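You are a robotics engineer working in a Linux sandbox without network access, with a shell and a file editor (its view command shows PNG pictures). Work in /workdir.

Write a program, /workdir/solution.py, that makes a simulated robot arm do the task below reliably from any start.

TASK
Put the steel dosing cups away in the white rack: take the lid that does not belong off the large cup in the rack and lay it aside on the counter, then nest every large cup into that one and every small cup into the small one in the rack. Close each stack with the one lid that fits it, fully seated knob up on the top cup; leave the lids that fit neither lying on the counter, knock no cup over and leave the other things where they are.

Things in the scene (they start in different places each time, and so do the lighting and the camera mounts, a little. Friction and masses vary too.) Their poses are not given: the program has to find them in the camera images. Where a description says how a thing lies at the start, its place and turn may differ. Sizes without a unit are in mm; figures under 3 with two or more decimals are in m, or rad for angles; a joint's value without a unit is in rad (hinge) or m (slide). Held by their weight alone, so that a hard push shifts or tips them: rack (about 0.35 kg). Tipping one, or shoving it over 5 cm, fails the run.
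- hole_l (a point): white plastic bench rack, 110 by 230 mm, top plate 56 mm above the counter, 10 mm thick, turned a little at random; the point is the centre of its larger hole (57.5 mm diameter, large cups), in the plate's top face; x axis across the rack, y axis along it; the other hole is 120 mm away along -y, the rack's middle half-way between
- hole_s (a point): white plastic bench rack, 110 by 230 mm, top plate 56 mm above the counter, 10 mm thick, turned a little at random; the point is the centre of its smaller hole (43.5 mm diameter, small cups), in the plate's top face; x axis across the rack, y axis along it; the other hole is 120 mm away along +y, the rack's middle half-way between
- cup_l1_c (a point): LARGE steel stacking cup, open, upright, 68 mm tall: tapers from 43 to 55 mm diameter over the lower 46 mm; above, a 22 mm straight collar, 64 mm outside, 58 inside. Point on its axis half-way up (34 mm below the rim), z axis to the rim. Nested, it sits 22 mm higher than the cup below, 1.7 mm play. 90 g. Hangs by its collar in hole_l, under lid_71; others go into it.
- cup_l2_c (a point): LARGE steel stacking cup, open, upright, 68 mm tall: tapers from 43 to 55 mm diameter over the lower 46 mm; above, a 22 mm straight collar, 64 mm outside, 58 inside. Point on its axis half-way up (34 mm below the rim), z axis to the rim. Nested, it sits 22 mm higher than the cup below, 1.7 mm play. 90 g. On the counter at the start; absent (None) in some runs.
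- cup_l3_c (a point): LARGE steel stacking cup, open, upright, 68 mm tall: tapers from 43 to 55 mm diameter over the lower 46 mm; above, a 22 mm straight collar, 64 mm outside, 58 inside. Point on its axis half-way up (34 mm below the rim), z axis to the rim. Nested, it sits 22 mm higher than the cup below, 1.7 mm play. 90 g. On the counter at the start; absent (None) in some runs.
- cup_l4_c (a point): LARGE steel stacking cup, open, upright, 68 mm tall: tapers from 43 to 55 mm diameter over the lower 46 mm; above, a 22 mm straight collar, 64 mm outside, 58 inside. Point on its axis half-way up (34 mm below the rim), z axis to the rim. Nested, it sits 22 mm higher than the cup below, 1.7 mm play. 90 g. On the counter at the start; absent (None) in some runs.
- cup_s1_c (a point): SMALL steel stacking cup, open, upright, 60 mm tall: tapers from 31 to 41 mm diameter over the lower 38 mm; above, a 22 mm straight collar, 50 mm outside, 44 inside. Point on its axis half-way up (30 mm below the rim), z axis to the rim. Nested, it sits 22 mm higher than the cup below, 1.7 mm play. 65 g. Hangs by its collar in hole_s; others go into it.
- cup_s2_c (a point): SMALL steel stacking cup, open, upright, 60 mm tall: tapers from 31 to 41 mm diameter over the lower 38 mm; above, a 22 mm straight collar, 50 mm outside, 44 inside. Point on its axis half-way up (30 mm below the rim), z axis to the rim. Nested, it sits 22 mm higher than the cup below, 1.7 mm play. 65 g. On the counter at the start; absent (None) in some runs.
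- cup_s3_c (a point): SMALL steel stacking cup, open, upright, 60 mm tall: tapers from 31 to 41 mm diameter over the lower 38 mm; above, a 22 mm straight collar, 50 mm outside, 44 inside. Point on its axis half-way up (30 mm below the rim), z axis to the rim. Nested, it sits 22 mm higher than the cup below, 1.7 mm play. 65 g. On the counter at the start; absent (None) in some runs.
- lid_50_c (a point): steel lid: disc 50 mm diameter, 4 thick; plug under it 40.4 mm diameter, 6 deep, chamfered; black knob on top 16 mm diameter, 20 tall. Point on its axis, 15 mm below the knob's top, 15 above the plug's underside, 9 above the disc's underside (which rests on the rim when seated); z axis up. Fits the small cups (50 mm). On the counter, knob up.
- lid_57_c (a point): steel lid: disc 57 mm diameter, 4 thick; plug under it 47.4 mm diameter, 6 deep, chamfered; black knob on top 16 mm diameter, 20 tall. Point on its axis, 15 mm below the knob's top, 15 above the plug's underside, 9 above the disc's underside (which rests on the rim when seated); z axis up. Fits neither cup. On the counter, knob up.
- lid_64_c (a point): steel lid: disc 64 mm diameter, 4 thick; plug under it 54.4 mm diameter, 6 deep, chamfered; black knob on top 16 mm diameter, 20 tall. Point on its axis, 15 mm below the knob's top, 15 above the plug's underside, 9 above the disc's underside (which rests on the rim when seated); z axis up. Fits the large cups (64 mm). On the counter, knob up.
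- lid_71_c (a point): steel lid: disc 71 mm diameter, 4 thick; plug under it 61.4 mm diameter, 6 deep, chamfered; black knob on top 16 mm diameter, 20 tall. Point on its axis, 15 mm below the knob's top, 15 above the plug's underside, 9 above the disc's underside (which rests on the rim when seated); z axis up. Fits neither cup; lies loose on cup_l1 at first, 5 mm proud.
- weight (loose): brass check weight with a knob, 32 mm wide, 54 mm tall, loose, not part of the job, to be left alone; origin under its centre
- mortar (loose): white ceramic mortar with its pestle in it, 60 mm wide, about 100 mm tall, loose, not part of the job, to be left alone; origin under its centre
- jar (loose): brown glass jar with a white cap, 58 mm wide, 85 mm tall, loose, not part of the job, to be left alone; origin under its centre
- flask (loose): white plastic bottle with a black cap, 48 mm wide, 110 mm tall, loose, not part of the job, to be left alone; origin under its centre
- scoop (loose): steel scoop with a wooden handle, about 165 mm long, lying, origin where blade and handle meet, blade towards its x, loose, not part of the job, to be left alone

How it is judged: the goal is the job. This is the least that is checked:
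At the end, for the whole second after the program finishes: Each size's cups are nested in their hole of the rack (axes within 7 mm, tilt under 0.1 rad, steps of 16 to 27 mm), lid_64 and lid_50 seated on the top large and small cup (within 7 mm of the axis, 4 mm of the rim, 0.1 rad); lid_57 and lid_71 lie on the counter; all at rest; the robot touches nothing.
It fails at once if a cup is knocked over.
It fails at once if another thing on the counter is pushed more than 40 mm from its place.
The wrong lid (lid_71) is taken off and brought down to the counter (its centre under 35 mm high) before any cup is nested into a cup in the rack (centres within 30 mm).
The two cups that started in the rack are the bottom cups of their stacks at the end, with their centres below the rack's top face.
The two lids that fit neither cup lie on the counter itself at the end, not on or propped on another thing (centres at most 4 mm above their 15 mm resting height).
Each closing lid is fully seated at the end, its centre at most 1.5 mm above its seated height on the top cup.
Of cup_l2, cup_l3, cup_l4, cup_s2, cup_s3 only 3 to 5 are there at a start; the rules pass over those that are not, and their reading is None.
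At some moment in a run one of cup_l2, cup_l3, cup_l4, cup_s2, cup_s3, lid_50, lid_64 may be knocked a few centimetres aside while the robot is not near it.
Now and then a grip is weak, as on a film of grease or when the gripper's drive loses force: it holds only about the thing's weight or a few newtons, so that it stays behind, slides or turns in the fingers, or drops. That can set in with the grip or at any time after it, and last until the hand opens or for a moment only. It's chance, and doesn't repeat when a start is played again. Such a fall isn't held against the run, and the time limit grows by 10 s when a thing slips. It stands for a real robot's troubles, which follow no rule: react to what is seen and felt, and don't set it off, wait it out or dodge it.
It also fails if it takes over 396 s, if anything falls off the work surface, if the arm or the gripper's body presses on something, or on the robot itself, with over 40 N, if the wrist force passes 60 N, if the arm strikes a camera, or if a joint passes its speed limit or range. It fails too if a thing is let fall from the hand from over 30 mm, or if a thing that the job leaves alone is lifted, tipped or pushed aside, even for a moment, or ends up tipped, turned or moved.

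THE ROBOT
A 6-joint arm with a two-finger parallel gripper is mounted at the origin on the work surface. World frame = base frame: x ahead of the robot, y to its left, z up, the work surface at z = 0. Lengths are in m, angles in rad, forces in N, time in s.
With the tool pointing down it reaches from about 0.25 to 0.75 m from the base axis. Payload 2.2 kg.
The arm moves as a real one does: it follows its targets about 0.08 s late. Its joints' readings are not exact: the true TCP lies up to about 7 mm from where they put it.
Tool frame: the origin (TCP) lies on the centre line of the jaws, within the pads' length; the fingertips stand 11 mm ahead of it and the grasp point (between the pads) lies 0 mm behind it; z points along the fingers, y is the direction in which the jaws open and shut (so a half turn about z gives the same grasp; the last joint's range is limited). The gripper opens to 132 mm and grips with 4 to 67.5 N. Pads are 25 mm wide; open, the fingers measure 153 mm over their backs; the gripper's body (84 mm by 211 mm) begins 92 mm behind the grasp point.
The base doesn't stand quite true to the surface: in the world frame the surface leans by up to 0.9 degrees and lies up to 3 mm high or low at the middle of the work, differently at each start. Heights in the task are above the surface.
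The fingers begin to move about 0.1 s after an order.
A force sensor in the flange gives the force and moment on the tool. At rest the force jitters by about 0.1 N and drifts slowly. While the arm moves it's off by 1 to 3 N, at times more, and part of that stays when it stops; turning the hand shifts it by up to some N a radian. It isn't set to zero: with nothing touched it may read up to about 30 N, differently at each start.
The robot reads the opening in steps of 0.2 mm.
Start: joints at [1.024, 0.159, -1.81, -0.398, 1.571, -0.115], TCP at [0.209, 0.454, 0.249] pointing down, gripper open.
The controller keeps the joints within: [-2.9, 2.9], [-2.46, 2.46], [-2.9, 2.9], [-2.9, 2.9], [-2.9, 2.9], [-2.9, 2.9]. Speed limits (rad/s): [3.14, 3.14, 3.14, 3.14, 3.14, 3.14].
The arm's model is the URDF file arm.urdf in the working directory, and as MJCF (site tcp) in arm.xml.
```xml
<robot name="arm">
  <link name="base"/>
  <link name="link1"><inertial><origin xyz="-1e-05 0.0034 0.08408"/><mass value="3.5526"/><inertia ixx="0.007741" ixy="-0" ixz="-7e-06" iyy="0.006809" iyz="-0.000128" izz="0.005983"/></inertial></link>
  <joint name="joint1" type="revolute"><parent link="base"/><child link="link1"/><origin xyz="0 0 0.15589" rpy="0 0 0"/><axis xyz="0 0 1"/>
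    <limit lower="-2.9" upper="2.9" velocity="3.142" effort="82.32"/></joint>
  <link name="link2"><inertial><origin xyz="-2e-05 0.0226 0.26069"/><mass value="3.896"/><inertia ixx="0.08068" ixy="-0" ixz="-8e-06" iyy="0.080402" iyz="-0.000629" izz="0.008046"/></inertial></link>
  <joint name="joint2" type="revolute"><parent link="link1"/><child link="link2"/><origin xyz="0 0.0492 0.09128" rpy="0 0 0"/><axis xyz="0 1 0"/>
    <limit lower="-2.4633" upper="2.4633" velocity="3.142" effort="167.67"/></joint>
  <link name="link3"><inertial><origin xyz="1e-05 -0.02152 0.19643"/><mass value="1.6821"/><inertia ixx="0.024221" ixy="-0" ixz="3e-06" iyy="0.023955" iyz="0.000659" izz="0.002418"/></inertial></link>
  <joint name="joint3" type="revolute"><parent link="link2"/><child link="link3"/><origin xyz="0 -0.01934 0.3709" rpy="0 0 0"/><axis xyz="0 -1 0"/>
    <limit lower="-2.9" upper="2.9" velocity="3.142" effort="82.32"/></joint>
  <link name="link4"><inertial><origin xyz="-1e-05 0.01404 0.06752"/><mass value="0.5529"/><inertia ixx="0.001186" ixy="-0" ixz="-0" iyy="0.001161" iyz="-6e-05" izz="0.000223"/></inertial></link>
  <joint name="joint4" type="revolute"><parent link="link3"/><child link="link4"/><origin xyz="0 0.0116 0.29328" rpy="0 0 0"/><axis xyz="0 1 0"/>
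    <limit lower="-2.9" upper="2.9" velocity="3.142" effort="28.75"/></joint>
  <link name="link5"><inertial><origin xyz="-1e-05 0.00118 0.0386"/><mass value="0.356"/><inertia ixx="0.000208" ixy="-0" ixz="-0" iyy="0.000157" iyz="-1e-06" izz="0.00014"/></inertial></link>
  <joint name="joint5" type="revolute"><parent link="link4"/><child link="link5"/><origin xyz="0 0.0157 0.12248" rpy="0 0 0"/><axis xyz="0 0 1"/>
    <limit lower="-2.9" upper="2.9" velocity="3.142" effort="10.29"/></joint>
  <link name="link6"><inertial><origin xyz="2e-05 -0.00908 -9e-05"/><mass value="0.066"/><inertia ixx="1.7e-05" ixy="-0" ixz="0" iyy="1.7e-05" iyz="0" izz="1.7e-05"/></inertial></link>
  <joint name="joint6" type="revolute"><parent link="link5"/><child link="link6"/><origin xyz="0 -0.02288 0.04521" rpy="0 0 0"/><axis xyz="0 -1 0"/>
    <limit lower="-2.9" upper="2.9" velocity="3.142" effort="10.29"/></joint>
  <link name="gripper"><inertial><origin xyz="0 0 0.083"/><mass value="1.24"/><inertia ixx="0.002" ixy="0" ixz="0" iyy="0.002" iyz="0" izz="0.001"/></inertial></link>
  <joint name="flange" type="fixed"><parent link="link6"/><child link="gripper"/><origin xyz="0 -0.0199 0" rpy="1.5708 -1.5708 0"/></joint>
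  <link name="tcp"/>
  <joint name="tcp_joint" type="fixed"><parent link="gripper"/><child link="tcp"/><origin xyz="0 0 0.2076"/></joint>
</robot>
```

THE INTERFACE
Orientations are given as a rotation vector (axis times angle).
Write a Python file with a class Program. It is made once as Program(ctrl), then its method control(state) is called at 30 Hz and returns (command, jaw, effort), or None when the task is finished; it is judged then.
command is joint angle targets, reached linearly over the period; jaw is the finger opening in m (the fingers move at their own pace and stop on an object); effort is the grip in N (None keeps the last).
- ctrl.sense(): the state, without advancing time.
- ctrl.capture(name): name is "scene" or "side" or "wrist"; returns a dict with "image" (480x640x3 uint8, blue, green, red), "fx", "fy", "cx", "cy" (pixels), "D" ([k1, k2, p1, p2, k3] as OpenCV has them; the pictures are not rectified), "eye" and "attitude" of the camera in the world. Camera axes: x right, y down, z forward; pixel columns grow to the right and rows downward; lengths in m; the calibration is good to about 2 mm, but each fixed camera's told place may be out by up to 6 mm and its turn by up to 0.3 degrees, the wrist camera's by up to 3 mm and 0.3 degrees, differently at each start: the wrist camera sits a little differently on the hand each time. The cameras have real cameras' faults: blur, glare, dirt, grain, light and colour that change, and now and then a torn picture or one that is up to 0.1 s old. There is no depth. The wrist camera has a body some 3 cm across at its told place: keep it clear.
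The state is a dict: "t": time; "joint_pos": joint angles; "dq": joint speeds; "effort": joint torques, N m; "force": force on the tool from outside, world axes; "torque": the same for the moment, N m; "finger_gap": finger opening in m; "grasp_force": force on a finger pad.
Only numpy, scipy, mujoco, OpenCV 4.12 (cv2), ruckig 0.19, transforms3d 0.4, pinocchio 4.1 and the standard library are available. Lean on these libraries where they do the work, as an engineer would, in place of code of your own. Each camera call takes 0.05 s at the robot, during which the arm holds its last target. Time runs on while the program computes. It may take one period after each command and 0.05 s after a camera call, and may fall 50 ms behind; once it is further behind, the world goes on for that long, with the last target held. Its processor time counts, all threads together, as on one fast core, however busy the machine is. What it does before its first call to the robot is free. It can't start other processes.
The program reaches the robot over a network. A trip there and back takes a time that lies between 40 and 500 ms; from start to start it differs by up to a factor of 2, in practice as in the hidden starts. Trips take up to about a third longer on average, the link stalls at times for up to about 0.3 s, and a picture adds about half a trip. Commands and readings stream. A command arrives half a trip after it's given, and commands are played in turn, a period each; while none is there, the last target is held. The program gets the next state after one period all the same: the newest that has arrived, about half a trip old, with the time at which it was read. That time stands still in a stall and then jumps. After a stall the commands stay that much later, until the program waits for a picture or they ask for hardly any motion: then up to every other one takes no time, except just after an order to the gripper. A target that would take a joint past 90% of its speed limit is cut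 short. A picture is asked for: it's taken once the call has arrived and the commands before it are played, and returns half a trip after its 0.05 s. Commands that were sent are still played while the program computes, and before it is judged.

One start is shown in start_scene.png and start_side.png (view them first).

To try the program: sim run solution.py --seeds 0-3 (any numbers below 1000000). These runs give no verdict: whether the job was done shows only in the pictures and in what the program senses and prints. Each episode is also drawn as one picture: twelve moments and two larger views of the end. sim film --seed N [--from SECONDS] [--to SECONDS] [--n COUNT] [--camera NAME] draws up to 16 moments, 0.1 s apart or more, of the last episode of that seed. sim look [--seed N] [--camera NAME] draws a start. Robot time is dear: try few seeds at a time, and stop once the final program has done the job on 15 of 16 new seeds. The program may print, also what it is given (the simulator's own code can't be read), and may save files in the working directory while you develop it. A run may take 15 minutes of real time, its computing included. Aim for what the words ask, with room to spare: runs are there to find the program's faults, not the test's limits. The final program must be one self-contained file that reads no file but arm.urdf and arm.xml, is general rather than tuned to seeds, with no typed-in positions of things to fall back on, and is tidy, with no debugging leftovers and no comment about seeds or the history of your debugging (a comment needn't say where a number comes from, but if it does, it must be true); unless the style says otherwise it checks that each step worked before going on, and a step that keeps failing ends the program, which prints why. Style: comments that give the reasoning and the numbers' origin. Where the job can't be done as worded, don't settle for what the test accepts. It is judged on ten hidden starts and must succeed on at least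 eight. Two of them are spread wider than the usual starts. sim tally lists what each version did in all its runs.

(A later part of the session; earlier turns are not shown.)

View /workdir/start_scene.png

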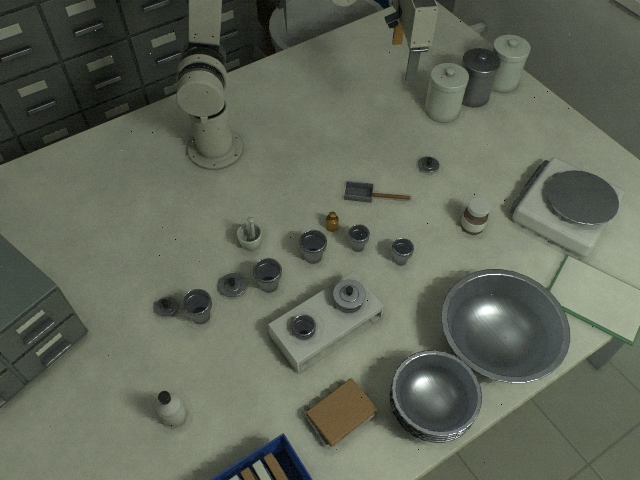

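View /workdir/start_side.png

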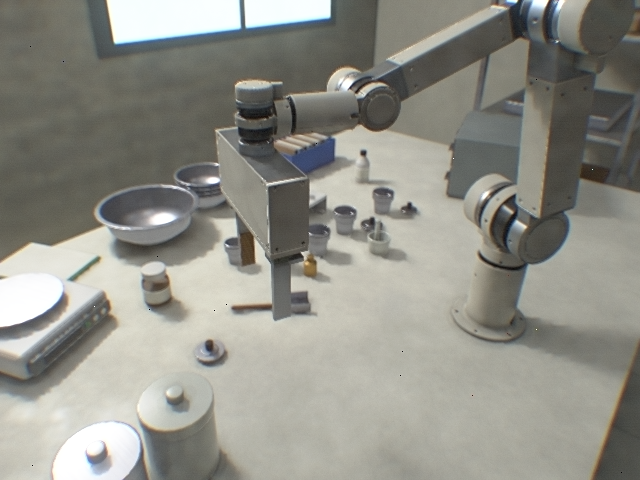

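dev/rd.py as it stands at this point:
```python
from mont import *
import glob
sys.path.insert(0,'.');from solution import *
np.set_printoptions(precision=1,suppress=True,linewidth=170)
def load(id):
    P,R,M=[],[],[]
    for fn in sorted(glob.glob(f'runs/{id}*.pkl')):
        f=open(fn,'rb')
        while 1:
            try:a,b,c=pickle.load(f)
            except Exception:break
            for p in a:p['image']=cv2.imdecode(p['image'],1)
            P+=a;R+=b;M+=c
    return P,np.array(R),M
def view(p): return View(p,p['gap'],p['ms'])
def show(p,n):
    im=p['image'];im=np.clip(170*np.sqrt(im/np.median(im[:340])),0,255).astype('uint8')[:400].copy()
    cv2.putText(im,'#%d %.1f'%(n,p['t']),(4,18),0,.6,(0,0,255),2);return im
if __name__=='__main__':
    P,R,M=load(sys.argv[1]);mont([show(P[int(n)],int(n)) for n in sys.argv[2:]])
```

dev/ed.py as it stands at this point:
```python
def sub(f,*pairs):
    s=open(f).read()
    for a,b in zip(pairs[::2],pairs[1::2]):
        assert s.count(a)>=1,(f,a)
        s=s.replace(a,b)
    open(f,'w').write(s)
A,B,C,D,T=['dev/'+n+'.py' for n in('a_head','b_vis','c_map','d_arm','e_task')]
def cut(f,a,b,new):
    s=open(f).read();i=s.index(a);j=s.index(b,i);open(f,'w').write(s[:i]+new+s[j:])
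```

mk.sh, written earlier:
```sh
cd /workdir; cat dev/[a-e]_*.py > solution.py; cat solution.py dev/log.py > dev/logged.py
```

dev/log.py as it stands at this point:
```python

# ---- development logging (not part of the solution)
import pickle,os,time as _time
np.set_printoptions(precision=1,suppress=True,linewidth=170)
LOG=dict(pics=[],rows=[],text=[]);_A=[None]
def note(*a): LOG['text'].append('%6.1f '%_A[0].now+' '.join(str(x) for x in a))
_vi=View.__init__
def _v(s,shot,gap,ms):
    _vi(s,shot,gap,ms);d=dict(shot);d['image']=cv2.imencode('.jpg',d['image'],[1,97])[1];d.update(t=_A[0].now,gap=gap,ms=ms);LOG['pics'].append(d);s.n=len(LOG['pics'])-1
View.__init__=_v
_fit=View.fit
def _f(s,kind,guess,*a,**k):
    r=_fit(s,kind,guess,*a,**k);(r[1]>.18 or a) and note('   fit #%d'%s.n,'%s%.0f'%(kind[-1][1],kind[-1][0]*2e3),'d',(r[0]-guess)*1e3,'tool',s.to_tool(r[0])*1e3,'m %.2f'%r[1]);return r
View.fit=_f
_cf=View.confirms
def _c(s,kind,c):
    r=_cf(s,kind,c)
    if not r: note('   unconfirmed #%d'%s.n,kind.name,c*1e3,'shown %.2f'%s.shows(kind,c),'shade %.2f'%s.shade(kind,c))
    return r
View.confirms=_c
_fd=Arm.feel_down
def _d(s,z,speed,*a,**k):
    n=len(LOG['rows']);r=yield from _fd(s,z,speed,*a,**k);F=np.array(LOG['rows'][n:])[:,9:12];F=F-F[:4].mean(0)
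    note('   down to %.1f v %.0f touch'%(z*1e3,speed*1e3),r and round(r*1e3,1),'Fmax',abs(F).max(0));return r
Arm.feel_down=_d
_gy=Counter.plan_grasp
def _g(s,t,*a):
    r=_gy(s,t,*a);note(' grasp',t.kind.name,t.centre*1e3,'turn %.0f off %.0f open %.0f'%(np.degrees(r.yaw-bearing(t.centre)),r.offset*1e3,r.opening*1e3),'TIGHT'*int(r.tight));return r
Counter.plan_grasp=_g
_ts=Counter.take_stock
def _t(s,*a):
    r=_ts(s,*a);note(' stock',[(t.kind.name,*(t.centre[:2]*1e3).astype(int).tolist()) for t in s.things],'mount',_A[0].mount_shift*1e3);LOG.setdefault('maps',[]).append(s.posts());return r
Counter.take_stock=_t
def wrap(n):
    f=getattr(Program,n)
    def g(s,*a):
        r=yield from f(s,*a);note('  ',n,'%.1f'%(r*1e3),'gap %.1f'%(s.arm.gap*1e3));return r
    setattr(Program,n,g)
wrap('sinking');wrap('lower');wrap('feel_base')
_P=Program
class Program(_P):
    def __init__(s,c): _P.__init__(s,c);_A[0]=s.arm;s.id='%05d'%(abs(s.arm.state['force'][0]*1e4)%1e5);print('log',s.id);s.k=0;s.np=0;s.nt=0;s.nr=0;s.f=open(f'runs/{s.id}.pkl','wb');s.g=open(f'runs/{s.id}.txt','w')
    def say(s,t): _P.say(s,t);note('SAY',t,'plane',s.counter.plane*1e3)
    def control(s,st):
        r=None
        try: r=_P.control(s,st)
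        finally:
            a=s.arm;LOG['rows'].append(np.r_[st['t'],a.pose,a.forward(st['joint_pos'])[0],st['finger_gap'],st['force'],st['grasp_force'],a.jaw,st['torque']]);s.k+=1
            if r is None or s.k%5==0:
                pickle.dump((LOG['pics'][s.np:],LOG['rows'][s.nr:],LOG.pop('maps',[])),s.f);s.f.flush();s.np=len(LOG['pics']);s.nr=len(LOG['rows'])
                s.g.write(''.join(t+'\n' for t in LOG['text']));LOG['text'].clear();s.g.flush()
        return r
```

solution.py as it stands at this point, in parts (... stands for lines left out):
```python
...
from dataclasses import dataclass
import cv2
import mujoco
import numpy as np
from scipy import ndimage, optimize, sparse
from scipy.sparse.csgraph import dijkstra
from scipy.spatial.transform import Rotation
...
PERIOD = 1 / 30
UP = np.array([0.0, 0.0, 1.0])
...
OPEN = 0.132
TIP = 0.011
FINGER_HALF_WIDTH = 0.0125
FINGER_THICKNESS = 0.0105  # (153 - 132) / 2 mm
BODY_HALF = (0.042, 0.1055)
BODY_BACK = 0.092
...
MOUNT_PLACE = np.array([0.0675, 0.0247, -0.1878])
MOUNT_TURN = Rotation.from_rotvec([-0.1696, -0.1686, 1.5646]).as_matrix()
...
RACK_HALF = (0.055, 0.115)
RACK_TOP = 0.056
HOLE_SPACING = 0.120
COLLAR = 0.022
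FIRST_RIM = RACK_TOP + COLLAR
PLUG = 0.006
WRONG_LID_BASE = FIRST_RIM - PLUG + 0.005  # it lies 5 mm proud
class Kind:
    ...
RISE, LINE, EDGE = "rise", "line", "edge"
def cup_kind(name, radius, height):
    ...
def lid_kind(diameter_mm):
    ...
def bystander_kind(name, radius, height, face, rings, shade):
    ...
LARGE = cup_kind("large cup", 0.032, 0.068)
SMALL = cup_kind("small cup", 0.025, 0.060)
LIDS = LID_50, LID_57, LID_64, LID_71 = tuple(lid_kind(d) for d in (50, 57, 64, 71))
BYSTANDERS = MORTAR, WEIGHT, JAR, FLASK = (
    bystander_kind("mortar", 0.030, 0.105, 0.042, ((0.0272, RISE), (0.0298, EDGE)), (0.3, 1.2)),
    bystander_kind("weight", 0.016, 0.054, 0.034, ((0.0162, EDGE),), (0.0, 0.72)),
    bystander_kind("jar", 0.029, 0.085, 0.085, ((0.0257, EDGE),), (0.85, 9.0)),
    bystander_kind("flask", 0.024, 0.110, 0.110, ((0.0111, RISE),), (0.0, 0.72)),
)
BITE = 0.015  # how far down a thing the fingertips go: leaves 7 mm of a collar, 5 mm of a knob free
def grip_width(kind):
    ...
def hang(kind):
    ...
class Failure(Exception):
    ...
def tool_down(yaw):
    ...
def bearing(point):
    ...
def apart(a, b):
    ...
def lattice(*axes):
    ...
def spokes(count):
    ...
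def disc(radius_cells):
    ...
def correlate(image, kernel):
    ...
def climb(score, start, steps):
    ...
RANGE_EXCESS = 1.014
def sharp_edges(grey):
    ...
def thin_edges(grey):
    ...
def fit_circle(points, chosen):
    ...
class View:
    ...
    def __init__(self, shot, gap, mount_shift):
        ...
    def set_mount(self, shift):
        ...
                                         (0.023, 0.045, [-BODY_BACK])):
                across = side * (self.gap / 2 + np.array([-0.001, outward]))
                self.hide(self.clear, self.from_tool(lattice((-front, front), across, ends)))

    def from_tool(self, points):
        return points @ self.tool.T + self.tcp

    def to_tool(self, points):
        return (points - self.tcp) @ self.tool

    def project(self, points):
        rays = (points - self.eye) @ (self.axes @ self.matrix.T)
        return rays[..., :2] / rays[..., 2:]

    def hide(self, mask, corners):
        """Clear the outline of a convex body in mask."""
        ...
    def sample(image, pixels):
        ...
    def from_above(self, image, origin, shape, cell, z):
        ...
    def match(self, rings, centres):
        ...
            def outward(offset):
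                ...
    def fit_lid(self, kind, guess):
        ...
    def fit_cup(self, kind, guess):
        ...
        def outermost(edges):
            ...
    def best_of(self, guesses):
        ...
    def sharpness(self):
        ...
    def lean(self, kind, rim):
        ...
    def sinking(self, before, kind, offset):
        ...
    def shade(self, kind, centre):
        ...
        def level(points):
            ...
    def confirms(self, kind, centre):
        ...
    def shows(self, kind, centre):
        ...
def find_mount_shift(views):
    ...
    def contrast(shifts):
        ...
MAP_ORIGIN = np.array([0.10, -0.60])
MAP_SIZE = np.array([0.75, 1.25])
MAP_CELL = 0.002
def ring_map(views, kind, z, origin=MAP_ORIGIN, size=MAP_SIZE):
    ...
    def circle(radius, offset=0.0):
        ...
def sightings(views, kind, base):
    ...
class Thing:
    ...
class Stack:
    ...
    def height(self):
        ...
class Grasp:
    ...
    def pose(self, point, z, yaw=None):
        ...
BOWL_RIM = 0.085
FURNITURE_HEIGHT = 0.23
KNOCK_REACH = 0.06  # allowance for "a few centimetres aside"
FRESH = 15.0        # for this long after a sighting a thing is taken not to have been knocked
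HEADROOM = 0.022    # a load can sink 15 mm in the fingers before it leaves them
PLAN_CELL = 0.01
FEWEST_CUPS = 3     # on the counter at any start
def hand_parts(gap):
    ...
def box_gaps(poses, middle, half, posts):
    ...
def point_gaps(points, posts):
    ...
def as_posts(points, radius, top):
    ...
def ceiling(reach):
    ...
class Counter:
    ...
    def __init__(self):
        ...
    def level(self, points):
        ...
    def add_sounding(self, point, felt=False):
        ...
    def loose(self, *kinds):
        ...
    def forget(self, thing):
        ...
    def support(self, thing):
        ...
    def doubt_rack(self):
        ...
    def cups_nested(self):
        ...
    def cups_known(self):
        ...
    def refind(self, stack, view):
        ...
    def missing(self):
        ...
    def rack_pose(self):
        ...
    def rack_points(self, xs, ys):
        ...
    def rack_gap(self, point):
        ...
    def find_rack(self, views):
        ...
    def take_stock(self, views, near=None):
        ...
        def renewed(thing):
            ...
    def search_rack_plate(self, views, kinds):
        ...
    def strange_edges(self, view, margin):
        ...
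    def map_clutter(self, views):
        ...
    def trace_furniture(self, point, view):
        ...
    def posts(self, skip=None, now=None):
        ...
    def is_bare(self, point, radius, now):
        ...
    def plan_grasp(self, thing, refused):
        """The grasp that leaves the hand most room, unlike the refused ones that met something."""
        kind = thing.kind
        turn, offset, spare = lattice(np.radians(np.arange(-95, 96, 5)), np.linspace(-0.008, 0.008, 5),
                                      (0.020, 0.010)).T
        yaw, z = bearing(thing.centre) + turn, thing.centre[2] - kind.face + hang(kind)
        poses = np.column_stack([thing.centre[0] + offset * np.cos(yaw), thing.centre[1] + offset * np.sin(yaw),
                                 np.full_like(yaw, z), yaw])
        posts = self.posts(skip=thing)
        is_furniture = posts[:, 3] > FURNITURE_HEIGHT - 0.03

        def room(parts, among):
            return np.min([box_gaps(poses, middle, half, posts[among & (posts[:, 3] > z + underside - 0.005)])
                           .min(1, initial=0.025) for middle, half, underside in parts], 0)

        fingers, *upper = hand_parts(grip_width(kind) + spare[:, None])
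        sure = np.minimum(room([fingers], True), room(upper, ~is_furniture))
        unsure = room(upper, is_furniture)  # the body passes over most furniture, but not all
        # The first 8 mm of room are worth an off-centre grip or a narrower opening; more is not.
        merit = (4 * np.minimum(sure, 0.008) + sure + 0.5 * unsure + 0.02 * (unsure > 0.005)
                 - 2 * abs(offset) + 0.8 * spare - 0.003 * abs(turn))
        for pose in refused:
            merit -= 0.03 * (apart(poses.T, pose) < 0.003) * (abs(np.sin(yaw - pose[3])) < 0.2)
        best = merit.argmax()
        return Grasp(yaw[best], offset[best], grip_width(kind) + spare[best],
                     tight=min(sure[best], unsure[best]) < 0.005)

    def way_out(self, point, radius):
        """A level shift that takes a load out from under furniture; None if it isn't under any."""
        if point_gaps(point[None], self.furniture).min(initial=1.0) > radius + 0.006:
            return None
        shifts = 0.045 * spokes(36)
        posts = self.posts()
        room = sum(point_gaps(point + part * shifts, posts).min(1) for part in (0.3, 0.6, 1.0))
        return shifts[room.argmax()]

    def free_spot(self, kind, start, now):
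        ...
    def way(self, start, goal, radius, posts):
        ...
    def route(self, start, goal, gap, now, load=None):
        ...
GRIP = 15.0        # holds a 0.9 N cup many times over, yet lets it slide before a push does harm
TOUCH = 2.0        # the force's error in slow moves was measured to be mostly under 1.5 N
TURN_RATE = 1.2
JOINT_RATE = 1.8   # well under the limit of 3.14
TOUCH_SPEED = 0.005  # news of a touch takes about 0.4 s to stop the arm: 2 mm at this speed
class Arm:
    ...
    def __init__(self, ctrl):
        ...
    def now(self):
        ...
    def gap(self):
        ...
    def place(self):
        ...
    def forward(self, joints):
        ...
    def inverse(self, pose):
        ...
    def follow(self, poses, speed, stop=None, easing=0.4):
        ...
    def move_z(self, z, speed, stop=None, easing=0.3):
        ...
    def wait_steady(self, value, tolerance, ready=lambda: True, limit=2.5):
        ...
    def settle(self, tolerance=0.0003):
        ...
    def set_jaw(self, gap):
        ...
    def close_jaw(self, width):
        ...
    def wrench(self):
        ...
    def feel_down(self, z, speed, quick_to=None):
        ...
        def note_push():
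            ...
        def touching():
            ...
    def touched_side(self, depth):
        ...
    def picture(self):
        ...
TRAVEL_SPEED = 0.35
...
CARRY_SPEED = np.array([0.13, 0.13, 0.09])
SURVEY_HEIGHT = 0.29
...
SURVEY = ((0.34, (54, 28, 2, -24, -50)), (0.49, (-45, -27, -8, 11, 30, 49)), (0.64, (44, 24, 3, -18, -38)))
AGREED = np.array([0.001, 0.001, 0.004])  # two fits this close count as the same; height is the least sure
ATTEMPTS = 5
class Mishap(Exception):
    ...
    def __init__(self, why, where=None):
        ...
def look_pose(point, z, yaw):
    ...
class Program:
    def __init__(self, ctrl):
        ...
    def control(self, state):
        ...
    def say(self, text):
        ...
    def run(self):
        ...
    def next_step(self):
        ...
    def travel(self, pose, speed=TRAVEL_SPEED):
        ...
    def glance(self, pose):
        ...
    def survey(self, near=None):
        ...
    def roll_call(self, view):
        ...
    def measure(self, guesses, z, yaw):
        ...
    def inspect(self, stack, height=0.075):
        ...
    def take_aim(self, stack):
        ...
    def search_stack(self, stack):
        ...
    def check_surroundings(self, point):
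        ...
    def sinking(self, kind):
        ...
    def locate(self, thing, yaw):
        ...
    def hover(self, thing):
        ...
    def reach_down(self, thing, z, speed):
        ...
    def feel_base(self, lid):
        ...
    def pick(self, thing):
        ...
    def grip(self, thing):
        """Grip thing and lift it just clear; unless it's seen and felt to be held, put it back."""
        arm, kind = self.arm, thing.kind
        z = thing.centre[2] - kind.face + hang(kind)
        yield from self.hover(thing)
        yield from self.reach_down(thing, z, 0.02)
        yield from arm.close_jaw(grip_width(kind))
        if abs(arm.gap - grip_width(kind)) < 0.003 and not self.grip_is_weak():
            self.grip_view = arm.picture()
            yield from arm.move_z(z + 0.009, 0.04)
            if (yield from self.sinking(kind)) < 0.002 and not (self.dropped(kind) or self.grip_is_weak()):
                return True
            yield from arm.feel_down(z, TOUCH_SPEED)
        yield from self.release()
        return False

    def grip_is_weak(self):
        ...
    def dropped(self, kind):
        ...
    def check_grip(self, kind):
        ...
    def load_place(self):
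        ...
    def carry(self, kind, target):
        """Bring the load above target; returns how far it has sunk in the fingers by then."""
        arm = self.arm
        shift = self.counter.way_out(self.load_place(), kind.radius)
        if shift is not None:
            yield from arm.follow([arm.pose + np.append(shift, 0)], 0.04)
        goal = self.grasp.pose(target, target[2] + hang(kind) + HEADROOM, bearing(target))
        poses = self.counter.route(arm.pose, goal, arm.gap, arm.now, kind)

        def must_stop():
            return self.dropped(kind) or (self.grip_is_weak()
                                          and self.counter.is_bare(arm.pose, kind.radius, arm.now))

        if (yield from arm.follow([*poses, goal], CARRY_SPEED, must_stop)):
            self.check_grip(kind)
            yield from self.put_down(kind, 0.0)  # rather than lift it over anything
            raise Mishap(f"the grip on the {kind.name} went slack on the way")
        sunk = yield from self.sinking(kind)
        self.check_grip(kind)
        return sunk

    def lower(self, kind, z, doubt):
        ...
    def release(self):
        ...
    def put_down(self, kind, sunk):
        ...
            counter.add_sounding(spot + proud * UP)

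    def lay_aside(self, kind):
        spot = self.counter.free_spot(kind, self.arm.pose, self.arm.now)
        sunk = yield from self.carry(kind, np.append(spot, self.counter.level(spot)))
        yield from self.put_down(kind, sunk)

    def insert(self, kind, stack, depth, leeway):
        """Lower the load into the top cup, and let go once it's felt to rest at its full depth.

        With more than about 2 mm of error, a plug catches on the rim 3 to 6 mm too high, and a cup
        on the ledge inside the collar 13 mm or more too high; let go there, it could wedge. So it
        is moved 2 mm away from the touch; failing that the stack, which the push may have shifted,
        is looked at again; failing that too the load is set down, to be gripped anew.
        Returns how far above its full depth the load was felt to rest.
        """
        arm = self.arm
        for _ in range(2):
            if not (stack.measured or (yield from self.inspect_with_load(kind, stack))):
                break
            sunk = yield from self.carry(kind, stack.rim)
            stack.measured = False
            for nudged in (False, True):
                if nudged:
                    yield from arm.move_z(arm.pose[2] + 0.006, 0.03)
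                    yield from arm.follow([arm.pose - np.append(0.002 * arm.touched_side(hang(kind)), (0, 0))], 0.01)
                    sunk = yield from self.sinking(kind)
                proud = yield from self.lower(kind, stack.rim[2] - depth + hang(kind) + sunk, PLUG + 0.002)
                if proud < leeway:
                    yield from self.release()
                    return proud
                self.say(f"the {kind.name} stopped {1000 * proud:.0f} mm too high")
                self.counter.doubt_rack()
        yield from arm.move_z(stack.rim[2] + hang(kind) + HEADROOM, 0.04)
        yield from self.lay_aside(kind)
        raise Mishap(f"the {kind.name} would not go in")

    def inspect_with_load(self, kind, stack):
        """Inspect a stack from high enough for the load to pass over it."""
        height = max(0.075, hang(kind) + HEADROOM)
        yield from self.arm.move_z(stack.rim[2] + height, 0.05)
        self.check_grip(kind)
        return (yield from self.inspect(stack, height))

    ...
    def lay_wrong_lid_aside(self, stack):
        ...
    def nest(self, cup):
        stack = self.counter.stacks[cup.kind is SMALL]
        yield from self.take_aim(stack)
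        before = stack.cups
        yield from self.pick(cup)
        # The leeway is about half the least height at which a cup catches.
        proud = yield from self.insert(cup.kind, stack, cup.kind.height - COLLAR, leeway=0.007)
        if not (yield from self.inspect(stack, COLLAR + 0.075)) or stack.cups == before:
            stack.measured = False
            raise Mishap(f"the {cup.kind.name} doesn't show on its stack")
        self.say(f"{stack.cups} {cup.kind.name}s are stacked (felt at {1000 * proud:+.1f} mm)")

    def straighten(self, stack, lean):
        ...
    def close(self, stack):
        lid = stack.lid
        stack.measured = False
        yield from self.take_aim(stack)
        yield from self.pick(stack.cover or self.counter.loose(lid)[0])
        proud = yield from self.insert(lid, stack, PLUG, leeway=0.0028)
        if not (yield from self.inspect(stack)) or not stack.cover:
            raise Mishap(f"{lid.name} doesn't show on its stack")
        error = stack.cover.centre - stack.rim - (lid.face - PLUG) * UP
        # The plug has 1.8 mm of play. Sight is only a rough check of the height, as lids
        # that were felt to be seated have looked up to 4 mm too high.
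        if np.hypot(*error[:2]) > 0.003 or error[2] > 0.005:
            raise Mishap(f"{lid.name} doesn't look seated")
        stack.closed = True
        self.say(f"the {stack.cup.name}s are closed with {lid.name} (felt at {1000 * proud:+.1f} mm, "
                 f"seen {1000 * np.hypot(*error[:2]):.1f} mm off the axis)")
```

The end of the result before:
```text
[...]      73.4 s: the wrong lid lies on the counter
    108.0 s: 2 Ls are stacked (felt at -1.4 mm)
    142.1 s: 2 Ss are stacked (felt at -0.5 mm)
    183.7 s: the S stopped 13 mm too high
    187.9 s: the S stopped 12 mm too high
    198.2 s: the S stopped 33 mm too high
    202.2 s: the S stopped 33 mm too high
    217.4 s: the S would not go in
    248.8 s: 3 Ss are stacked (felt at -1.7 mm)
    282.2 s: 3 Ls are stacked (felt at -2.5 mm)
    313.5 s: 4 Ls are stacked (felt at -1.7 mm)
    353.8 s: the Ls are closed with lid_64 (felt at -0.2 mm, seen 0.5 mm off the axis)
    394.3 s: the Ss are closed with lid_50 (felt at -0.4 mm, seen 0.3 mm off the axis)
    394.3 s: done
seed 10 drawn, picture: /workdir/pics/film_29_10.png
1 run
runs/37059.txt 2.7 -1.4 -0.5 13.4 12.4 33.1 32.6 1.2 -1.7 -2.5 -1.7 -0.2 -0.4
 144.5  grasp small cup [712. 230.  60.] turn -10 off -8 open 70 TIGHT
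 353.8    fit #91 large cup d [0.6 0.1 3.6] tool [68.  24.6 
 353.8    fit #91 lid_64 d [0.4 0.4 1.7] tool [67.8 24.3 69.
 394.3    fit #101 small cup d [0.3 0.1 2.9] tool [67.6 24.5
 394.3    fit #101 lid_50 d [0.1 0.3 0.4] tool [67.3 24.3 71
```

```bash
cd /workdir && dev/w 37059 0 250 | cut -c1-150
```

View /workdir/pics/film_29_10.png

```text
== 37059
  30.6  stock [('flask', 638, -390), ('jar', 654, 426), ('large cup', 352, 286), ('large cup', 558, 362), ('lid_64', 404, -308), ('small cup', 578, 15
  30.6 SAY on the counter: flask, jar, large cup, large cup, large cup, lid_50, lid_57, lid_64, mortar, small cup, small cup, weight plane [0. 0. 0.]
  42.5  grasp lid_71 [576. -14.  87.] turn 0 off 0 open 36 
  45.3    fit #17 lid_71 d [-0.7 -0.7  1.9] tool [67.1 25.5 62.9] m 0.44
  50.7    down to 110.9 v 5 touch 119.4 Fmax [ 3.7  0.7 12.3]
  51.4    feel_base 78.4 gap 0.9
  55.3    down to 104.4 v 20 touch None Fmax [1.1 0.6 0.6]
  59.1    sinking 0.0 gap 15.5
  64.4    sinking 0.0 gap 15.5
  67.9    down to 16.2 v 5 touch 29.9 Fmax [ 6.4  0.5 29. ]
  67.9    lower 2.7 gap 15.5
  72.7    fit #21 lid_71 d [-1.1  0.6  4. ] tool [66.4 24.1 61.1] m 0.39
  73.4    fit #22 lid_71 d [-1.1  0.6  4.1] tool [66.4 24.1 61. ] m 0.38
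  73.4 SAY the wrong lid lies on the counter plane [ 1.8 -5.   1.5  1. ]
  76.2    fit #23 large cup d [-2.6 -0.4  2.8] tool [64.9 25.2 72.2] m 0.75
  76.9    fit #24 large cup d [-2.6 -0.4  2.7] tool [64.8 25.2 72.3] m 0.79
  79.1  grasp large cup [ 538. -300.   68.] turn 0 off 0 open 84 
  81.8    fit #26 large cup d [-0.3 -1.9  0.6] tool [68.3 26.7 64. ] m 0.78
  82.5    fit #27 large cup d [-0.3 -1.9  0.7] tool [68.2 26.7 63.8] m 0.82
  82.5    unconfirmed #27 lid_64 [ 404. -308.   10.] shown 0.62 shade 0.30
  86.7    down to 63.0 v 20 touch None Fmax [0.6 0.7 0.6]
  90.7    sinking 0.0 gap 64.1
  96.9    sinking 0.0 gap 64.1
 102.4    down to 89.4 v 5 touch 96.0 Fmax [ 3.4  0.9 13.8]
 102.4    lower -1.4 gap 64.1
 107.3    fit #31 large cup d [-0.4  0.1 -0.4] tool [67.1 24.8 75.4] m 0.82
 108.0    fit #32 large cup d [-0.4  0.1 -0.5] tool [67.1 24.7 75.5] m 0.80
 108.0 SAY 2 large cups are stacked (felt at -1.4 mm) plane [ 1.8 -3.9  5.7  1. ]
 110.6    fit #33 small cup d [ 0.9 -1.1  4. ] tool [68.7 25.5 70.7] m 0.78
 111.2    fit #34 small cup d [ 0.9 -1.1  4.1] tool [68.7 25.5 70.6] m 0.77
 113.5  grasp small cup [578. 158.  60.] turn 0 off 0 open 70 
 116.2    fit #36 small cup d [ 1.1 -1.2  3.7] tool [68.4 26.1 60.8] m 0.96
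 116.9    fit #37 small cup d [ 1.1 -1.2  3.9] tool [68.4 26.2 60.6] m 0.96
 121.1    down to 58.2 v 20 touch None Fmax [0.7 0.9 0.6]
 125.0    sinking 0.0 gap 50.7
 131.8    sinking 0.0 gap 50.7
 136.8    down to 88.8 v 5 touch 96.3 Fmax [ 2.8  1.5 12.2]
 136.8    lower -0.5 gap 50.7
 141.3    fit #41 small cup d [-0.5  0.9  2. ] tool [66.6 24.  73.8] m 0.97
 142.1    fit #42 small cup d [-0.5  0.9  1.9] tool [66.8 24.  73. ] m 0.98
 142.1 SAY 2 small cups are stacked (felt at -0.5 mm) plane [ 1.5 -1.   4.5  1.7]
 144.5  grasp small cup [712. 230.  60.] turn -10 off -8 open 70 TIGHT
 147.4    fit #44 small cup d [-0.1 -2.2  2.3] tool [67.5 26.9 62.2] m 0.67
 148.1    fit #45 small cup d [-0.1 -2.2  2.3] tool [67.5 26.9 62.2] m 0.68
 166.3    down to 80.6 v 12 touch None Fmax [0.9 0.9 1.5]
 168.4    down to 57.6 v 20 touch None Fmax [0.6 0.5 0.6]
 172.1    sinking 0.0 gap 50.1
 180.7    sinking 0.0 gap 50.1
 183.7    down to 111.1 v 5 touch 132.5 Fmax [ 4.2  1.  15.5]
 183.7    lower 13.4 gap 49.9
 183.7 SAY the small cup stopped 13 mm too high plane [ 1.7 -3.7  2.8  1.4]
 186.1    sinking 0.0 gap 49.9
 187.9    down to 111.1 v 5 touch 131.4 Fmax [ 4.   0.7 14.4]
 187.9    lower 12.4 gap 49.9
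 187.9 SAY the small cup stopped 12 mm too high plane [ 1.7 -3.7  2.8  1.4]
 191.6    fit #50 small cup d [-1.3 -0.9  1. ] tool [66.2 25.7 77.7] m 1.00
 192.2    fit #51 small cup d [-1.3 -0.9  1.1] tool [66.3 25.9 77.6] m 1.00
 195.7    sinking 0.0 gap 49.9
 198.2    down to 111.0 v 5 touch 152.2 Fmax [1.8 1.  5.9]
 198.2    lower 33.1 gap 49.9
 198.2 SAY the small cup stopped 33 mm too high plane [ 1.7 -3.8  2.9  1.4]
 200.4    sinking 0.0 gap 49.9
 202.2    down to 111.0 v 5 touch 151.6 Fmax [1.5 1.2 4. ]
 202.2    lower 32.6 gap 49.9
 202.2 SAY the small cup stopped 33 mm too high plane [ 1.7 -3.8  2.9  1.4]
 208.1    sinking 0.0 gap 49.9
 211.8    down to 46.7 v 5 touch 58.9 Fmax [ 2.8  3.4 16.2]
 211.8    lower 1.2 gap 49.9
 216.9    fit #55 small cup d [-11.1   7.7   0.9] tool [53.9 23.6 77.7] m 0.72
 217.4    fit #56 small cup d [-11.1   7.6   1.1] tool [54.  23.6 77.5] m 0.72
 217.4 SAY the small cup would not go in plane [ 1.7 -3.5  3.   1.4]
 220.3    fit #57 small cup d [0.1 0.4 1.7] tool [67.6 24.9 72.6] m 0.96
 222.5  grasp small cup [ 338.9 -192.4   62.8] turn -25 off 0 open 70 
 225.1    fit #59 small cup d [-0.5  0.2 -2.8] tool [67.8 24.7 79. ] m 0.85
 229.6    down to 56.8 v 20 touch None Fmax [0.7 0.9 0.9]
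 233.4    sinking 0.0 gap 50.1
 238.4    sinking 0.0 gap 50.1
 243.6    down to 111.0 v 5 touch 117.3 Fmax [ 2.8  1.  11.3]
 243.6    lower -1.7 gap 50.1
 248.2    fit #63 small cup d [-0.1 -0.1  0.3] tool [67.3 24.8 75.1] m 0.88
 248.8    fit #64 small cup d [-0.1 -0.2  0.1] tool [67.4 25.  74.9] m 0.87
 248.8 SAY 3 small cups are stacked (felt at -1.7 mm) plane [ 1.5 -0.5  3.7  1.3]
```

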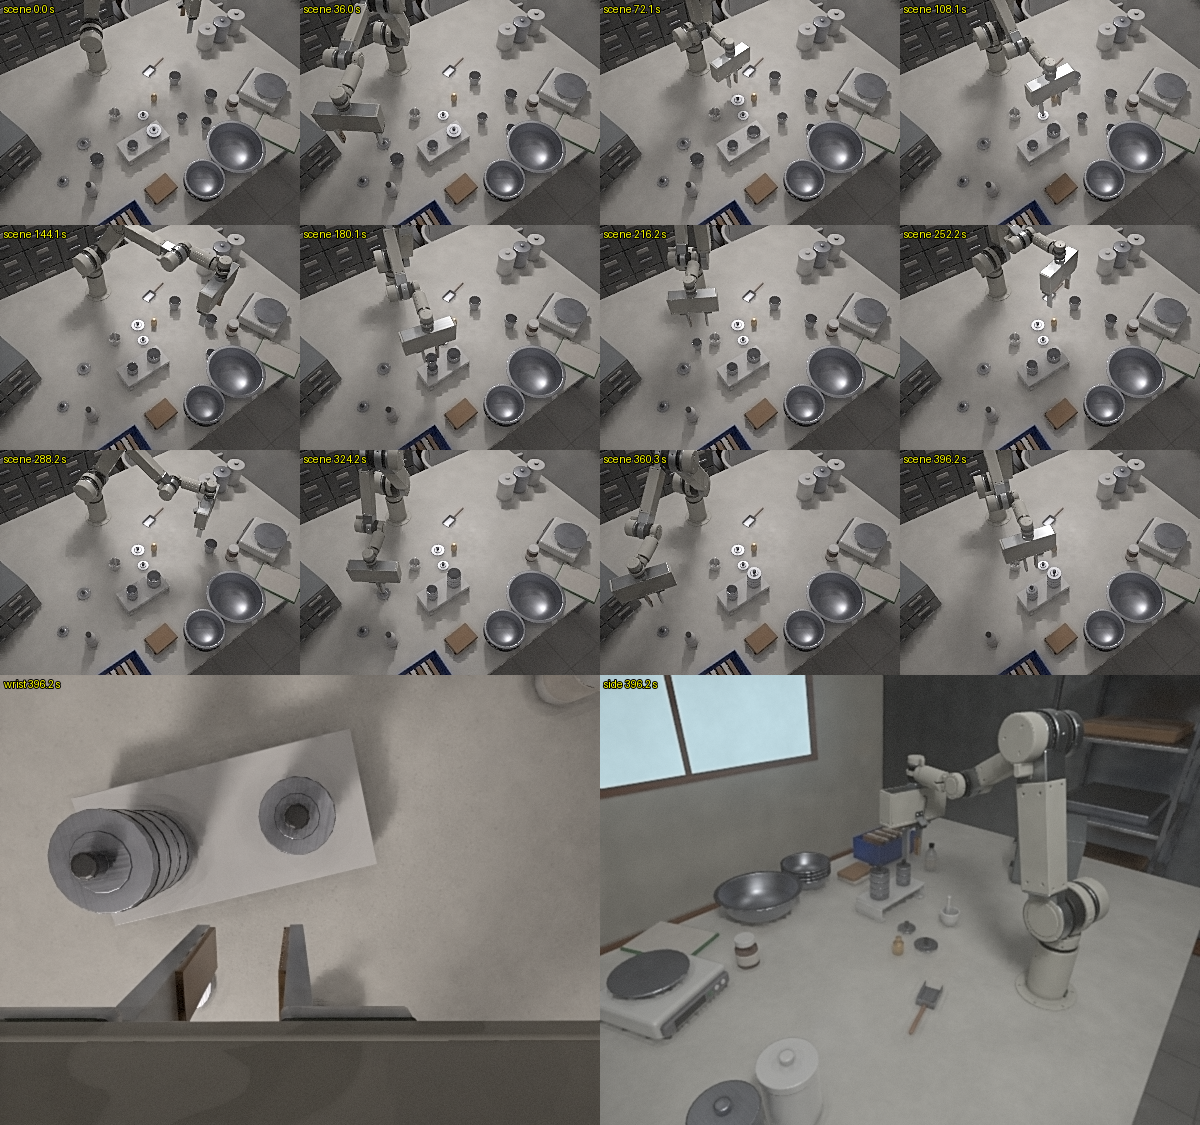

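```bash
cd /workdir && cat > dev/t9.py <<'E'
from rd import *
P,R,M=load('37059');o=[]
for n,off in((38,0),(39,0),(40,0),(46,-.008),(47,-.008),(48,-.008),(49,-.008),(52,-.008),(54,-.008)):
    v=view(P[n]);im=v.colour;im=np.clip(170*np.sqrt(im/np.median(im[:340])),0,255).astype('uint8')
    im=cv2.resize(im[220:380,150:350],None,fx=2.5,fy=2.5)
    for p in v.project(v.from_tool(.025*spokes(24)+(-off,0,hang(SMALL)-.06))):cv2.circle(im,tuple(((p-(150,220))*2.5).astype(int).tolist()),1,(0,255,0),-1)
    cv2.putText(im,str(n),(4,18),0,.6,(0,0,255),2);o.append(im)
cv2.imwrite('m.png',np.vstack([np.hstack(o[i:i+3]) for i in(0,3,6)]))
i,j=np.searchsorted(R[:,0],(168,181));print(np.c_[R[i:j:8,0],R[i:j:8,5:9]*1e3,R[i:j:8,9:12]-R[i,9:12]])
E
python3 dev/t9.py
```

View /workdir/m.png

```text
[[ 168.   704.   226.7   62.9   69.9    0.     0.     0. ]
 [ 168.3  703.9  226.7   57.9   69.9   -0.1   -0.1   -0.2]
 [ 168.6  703.9  226.7   57.4   69.9   -0.1    0.3    0.1]
 [ 168.8  703.9  226.6   57.4   69.9   -0.2    0.2   -0.1]
 [ 169.   703.9  226.7   57.4   68.4   -0.3    0.3   -0.1]
 [ 169.3  703.9  226.7   57.4   57.3   -0.1    0.    -0. ]
 [ 169.6  703.9  226.7   57.4   50.1   -0.1    0.2    0. ]
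 [ 170.5  704.   226.7   57.4   50.1   -0.2    0.3    0.3]
 [ 170.7  703.9  226.7   57.4   50.1   -0.3    0.1   -0.1]
 [ 171.   703.9  226.7   57.3   50.1    0.1    0.2    0.1]
 [ 171.3  701.9  226.2   62.    50.1   -0.2    0.3   -1.3]
 [ 171.5  702.5  226.4   64.3   50.1   -2.2    0.1   -4.1]
 [ 172.4  702.4  226.4   65.2   50.1   -5.1   -0.3   -8.3]
 [ 172.7  702.4  226.4   65.2   50.1   -6.    -0.2   -7.8]
 [ 172.9  701.   226.    68.8   50.1   -3.5   -0.    -6.1]
 [ 173.2  691.   223.6   69.5   50.1    0.1    0.3   -0.8]
 [ 173.5  680.   221.    67.2   50.1    0.1    0.8   -1.6]
 [ 174.1  659.7  218.8   66.8   50.1    0.     0.6   -0.8]
 [ 174.3  659.7  218.8   66.8   50.1   -0.     0.4   -0.9]
 [ 174.6  660.   218.9   68.    50.1   -0.2    0.6   -2.1]
 [ 174.9  657.9  218.1   85.3   50.1    0.6    1.8   -0.4]
 [ 175.2  649.   186.2   85.4   50.1    0.6    1.4   -1.9]
 [ 175.4  650.3  152.8   85.4   50.1   -0.2    0.8   -0.7]
 [ 175.7  652.8  131.8   91.    50.1   -0.4    1.3   -1.8]
 [ 175.9  658.   124.5  117.1   50.1    0.3    0.9   -1. ]
 [ 176.2  663.   117.9  141.9   50.1    0.1    1.1   -1.7]
 [ 176.4  667.9  112.6  161.4   50.1   -0.1    0.9   -1.1]
 [ 176.8  688.2   91.2  177.2   50.1   -1.3    1.1   -0.1]
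 [ 177.   699.7   58.1  171.6   50.1   -0.2    0.5   -2. ]
 [ 177.2  701.3   29.7  171.    50.1   -0.2    0.4   -2.4]
 [ 177.5  696.6   -5.6  164.5   50.1    0.8   -0.1   -2.2]
 [ 177.8  689.8  -44.7  168.3   50.1    0.9    1.8   -1.4]
 [ 178.1  682.8  -73.6  167.4   50.1    0.1    0.5   -2.3]
 [ 178.3  674.9  -84.9  155.1   50.1   -0.1    0.4   -0.6]
 [ 178.6  663.   -95.6  133.4   50.1    0.2    1.2   -2.4]
 [ 178.9  648.9 -111.6  149.8   50.1    0.1    0.7   -1.5]
 [ 179.1  641.8 -116.2  171.7   50.1    0.9    0.9   -0.8]
 [ 179.4  618.9 -128.1  180.5   50.1    1.3    0.2   -2.4]
 [ 179.7  583.5 -131.2  180.4   50.1    0.2    0.5   -0.8]
 [ 180.   566.8 -132.7  180.3   50.1    1.     0.5   -1.2]
 [ 180.8  566.6 -132.7  179.8   50.1    0.9    0.2   -1.2]]
```

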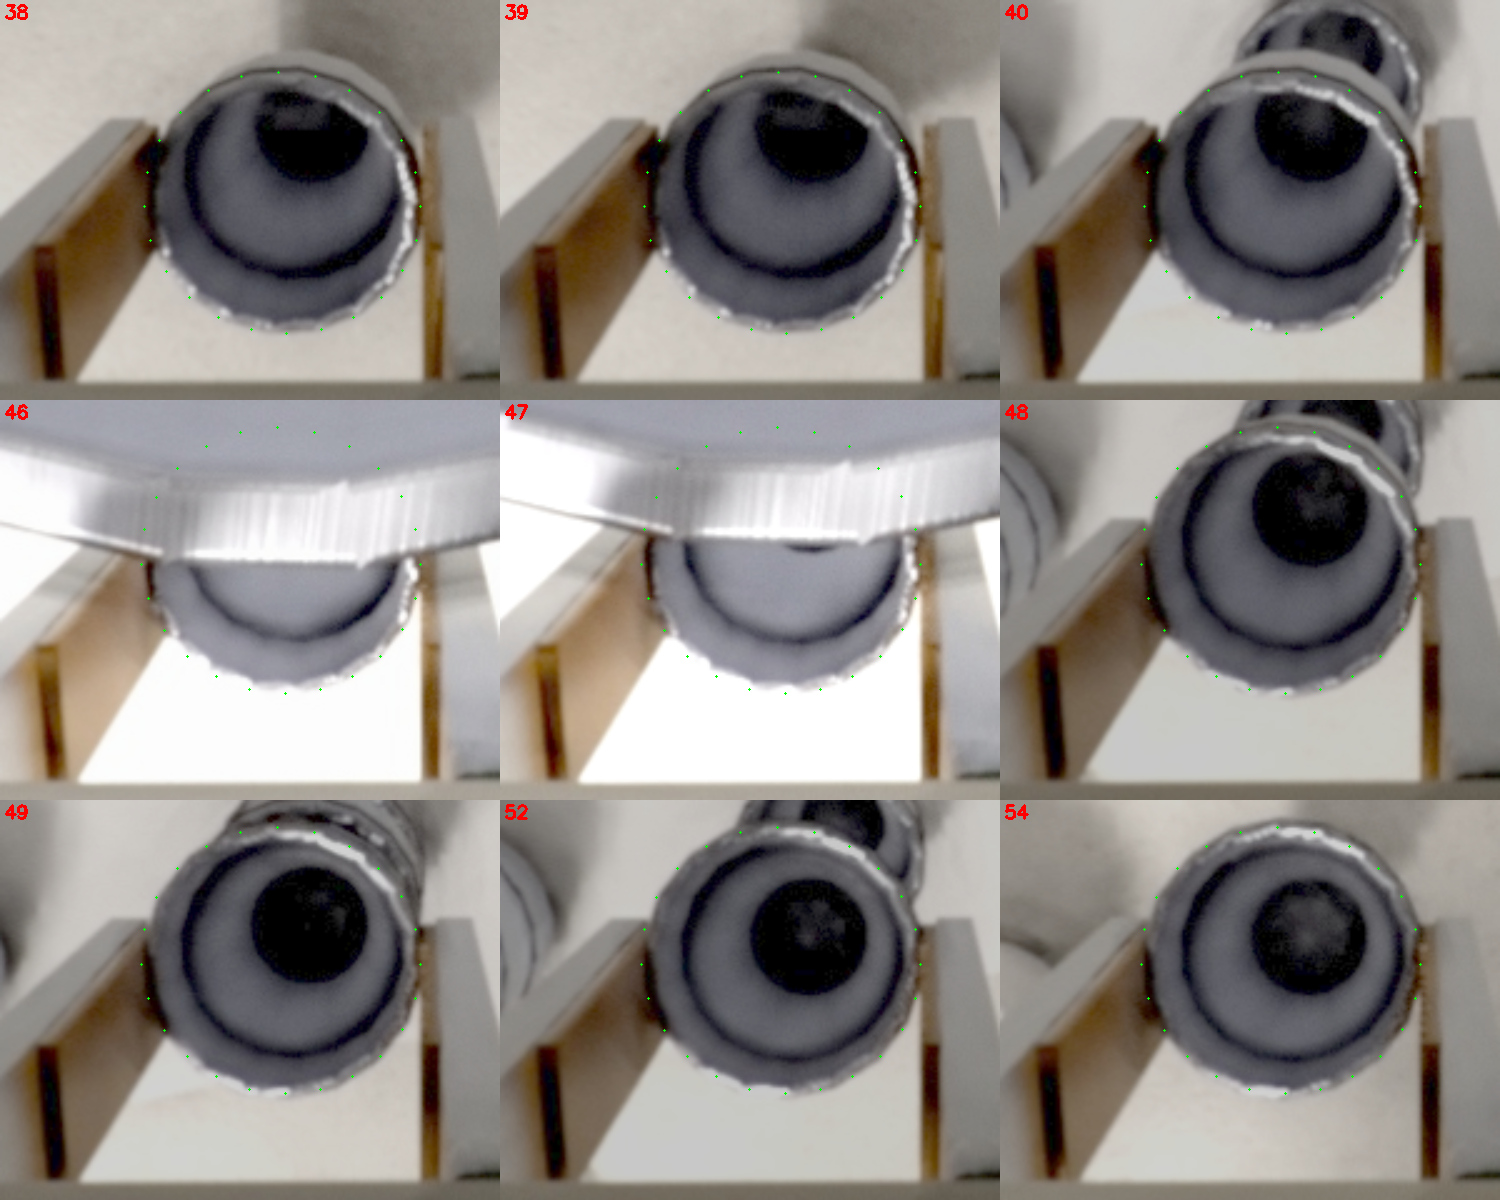

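```bash
cd /workdir && cat > dev/x.py <<'E'
from ed import *
sub(C,'''out from under furniture; None if it isn't under any."""''','''out from under furniture; zero if it isn't under any."""''',
'''> radius + 0.006:
            return None''','''> radius + 0.006:
            return np.zeros(3)''',
"    def way_out(self, point, radius):\n","    def way_out(self, thing):\n",
"takes a load out from","takes thing out from",
"        if point_gaps(point[None], self.furniture).min(initial=1.0) > radius","        point = thing.centre\n        if point_gaps(point[None], self.furniture).min(initial=1.0) > thing.kind.radius",
'''        posts = self.posts()
        room = sum(''','''        posts = self.posts(skip=thing)
        room = sum(''')
sub(T,'''        shift = self.counter.way_out(self.load_place(), kind.radius)
        if shift is not None:
            yield from arm.follow([arm.pose + np.append(shift, 0)], 0.04)
''','',
'''            yield from arm.move_z(z + 0.009, 0.04)
''','''            # Under the bowl there may be only a few mm to rise, so there it's drawn out sideways.
            shift = self.counter.way_out(thing)
            yield from arm.follow(arm.pose + [(0, 0, 0.002, 0), (*shift[:2], 0.009, 0)], 0.04, easing=0.3)
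            thing.centre = thing.centre + shift
''')
cut(T,"    def insert(","    def inspect_with_load",'''    def insert(self, kind, stack, depth, leeway, tries):
        """Lower the load into the top cup, and let go once it's felt to rest at its full depth.

        With more than about 2 mm of error, a plug catches on the rim 3 to 6 mm too high, and a cup
        on the ledge inside the collar 12 mm or more too high; let go there, it could wedge.
        Further tries take turns: 2 mm away from the touch, then after a fresh look at the stack,
        which the push may have shifted. If all fail, the load is set down to be gripped anew.
        Returns how far above its full depth the load was felt to rest.
        """
        arm = self.arm
        for attempt in range(tries):
            if attempt % 2:
                yield from arm.move_z(arm.pose[2] + 0.006, 0.03)
                yield from arm.follow([arm.pose - np.append(0.002 * arm.touched_side(hang(kind)), (0, 0))], 0.01)
                sunk = yield from self.sinking(kind)
            elif stack.measured or (yield from self.inspect_with_load(kind, stack)):
                sunk = yield from self.carry(kind, stack.rim)
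            else:
                break
            stack.measured = False
            proud = yield from self.lower(kind, stack.rim[2] - depth + hang(kind) + sunk, PLUG + 0.002)
            if proud < leeway:
                yield from self.release()
                return proud
            self.say(f"the {kind.name} stopped {1000 * proud:.0f} mm too high")
            self.counter.doubt_rack()
        yield from arm.move_z(stack.rim[2] + hang(kind) + HEADROOM, 0.04)
        yield from self.lay_aside(kind)
        raise Mishap(f"the {kind.name} would not go in")

''')
sub(T,'''        # The leeway is about half the least height at which a cup catches.
''','''        # The leeway is about half the least height at which a cup catches. A catch tilts it
        # in the fingers, so another try with the same grip would be no use.
''',"leeway=0.007)","leeway=0.007, tries=1)",
"        proud = yield from self.insert(lid, stack, PLUG, leeway=0.0028)","        # The leeway is just under the height at which the plug's chamfer meets the rim.\n        proud = yield from self.insert(lid, stack, PLUG, leeway=0.0028, tries=4)")
sub(T,"just under the height at which the plug's chamfer meets the rim","just under the least height at which a plug catches")
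sub(B,'''    def to_tool(self, points):
        return (points - self.tcp) @ self.tool

''','')
sub('dev/log.py',"_vi=View.__init__","View.to_tool=lambda s,p:(p-s.tcp)@s.tool\n_vi=View.__init__")
E
python3 dev/x.py; sh dev/mk.sh; awk 'length>120{print FILENAME":"FNR}' solution.py; sim run solution.py --seeds 10,15,16,17
```

```text
seed 10: ran (335.38 s, 14.46 s of it while the program computed)
  peaks (forces smoothed over 0.04 s; joint_speed as a share of its limit): {'wrist_N': 24.65, 'joint_speed': 0.46}
  printed:
     30.6 s: on the counter: flask, jar, large cup, large cup, large cup, lid_50, lid_57, lid_64, mortar, small cup, small cup, weight
     74.0 s: the wrong lid lies on the counter
    108.3 s: 2 large cups are stacked (felt at -1.2 mm)
    141.8 s: 2 small cups are stacked (felt at -0.6 mm)
    190.9 s: 3 small cups are stacked (felt at -3.4 mm)
    222.4 s: 3 large cups are stacked (felt at -2.0 mm)
    252.8 s: 4 large cups are stacked (felt at -2.8 mm)
    292.7 s: the large cups are closed with lid_64 (felt at +0.3 mm, seen 0.7 mm off the axis)
    333.5 s: the small cups are closed with lid_50 (felt at -0.0 mm, seen 0.3 mm off the axis)
    333.5 s: done
seed 15: ran (264.02 s, 13.92 s of it while the program computed)
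  peaks (forces smoothed over 0.04 s; joint_speed as a share of its limit): {'wrist_N': 17.45, 'joint_speed': 0.48}
  printed:
     26.9 s: on the counter: flask, jar, large cup, lid_50, lid_57, lid_64, mortar, small cup, small cup, weight
     39.0 s: a lid_50 is no longer where it was
     45.6 s: on the counter: flask, jar, large cup, lid_50, lid_57, lid_64, mortar, small cup, small cup, weight
     77.0 s: the wrong lid lies on the counter
    108.6 s: 2 small cups are stacked (felt at +1.9 mm)
    140.0 s: 2 large cups are stacked (felt at -1.3 mm)
    153.1 s: the hand met something beside the small cup
    184.1 s: 3 small cups are stacked (felt at +0.3 mm)
    222.1 s: the large cups are closed with lid_64 (felt at +0.1 mm, seen 1.2 mm off the axis)
    262.3 s: the small cups are closed with lid_50 (felt at -0.2 mm, seen 0.9 mm off the axis)
    262.3 s: done
seed 16: ran (333.89 s, 13.51 s of it while the program computed)
  peaks (forces smoothed over 0.04 s; joint_speed as a share of its limit): {'wrist_N': 17.68, 'joint_speed': 0.5}
  printed:
     30.0 s: on the counter: flask, jar, large cup, large cup, large cup, lid_50, lid_57, lid_64, mortar, small cup, small cup, weight
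     75.0 s: the wrong lid lies on the counter
    110.4 s: 2 large cups are stacked (felt at -1.1 mm)
    142.5 s: 2 small cups are stacked (felt at -0.6 mm)
    175.3 s: 3 large cups are stacked (felt at -1.4 mm)
    209.5 s: 4 large cups are stacked (felt at -2.3 mm)
    247.3 s: 3 small cups are stacked (felt at -1.6 mm)
    288.3 s: the large cups are closed with lid_64 (felt at -0.2 mm, seen 0.7 mm off the axis)
    332.0 s: the small cups are closed with lid_50 (felt at +0.0 mm, seen 0.5 mm off the axis)
    332.0 s: done
seed 17: ran (311.62 s, 14.31 s of it while the program computed)
  peaks (forces smoothed over 0.04 s; joint_speed as a share of its limit): {'wrist_N': 15.48, 'joint_speed': 0.45}
  printed:
     26.8 s: on the counter: flask, jar, large cup, large cup, large cup, lid_50, lid_57, lid_64, mortar, small cup, small cup, weight
     66.4 s: the wrong lid lies on the counter
     95.0 s: 2 large cups are stacked (felt at -2.2 mm)
     97.3 s: a small cup is no longer where it was
    103.3 s: on the counter: flask, jar, large cup, large cup, lid_50, lid_57, lid_64, lid_71, mortar, small cup, small cup, weight
    132.3 s: 3 large cups are stacked (felt at +0.1 mm)
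    170.9 s: 2 small cups are stacked (felt at -1.9 mm)
    197.7 s: 3 small cups are stacked (felt at +0.1 mm)
    209.8 s: the grip on the large cup didn't hold
    234.8 s: 4 large cups are stacked (felt at -2.4 mm)
    269.6 s: the large cups are closed with lid_64 (felt at -0.0 mm, seen 0.3 mm off the axis)
    309.9 s: the small cups are closed with lid_50 (felt at -0.4 mm, seen 0.3 mm off the axis)
    309.9 s: done
seed 10 drawn, picture: /workdir/pics/film_33_10.png
seed 15 drawn, picture: /workdir/pics/film_33_15.png
seed 16 drawn, picture: /workdir/pics/film_33_16.png
seed 17 drawn, picture: /workdir/pics/film_33_17.png
4 run
```

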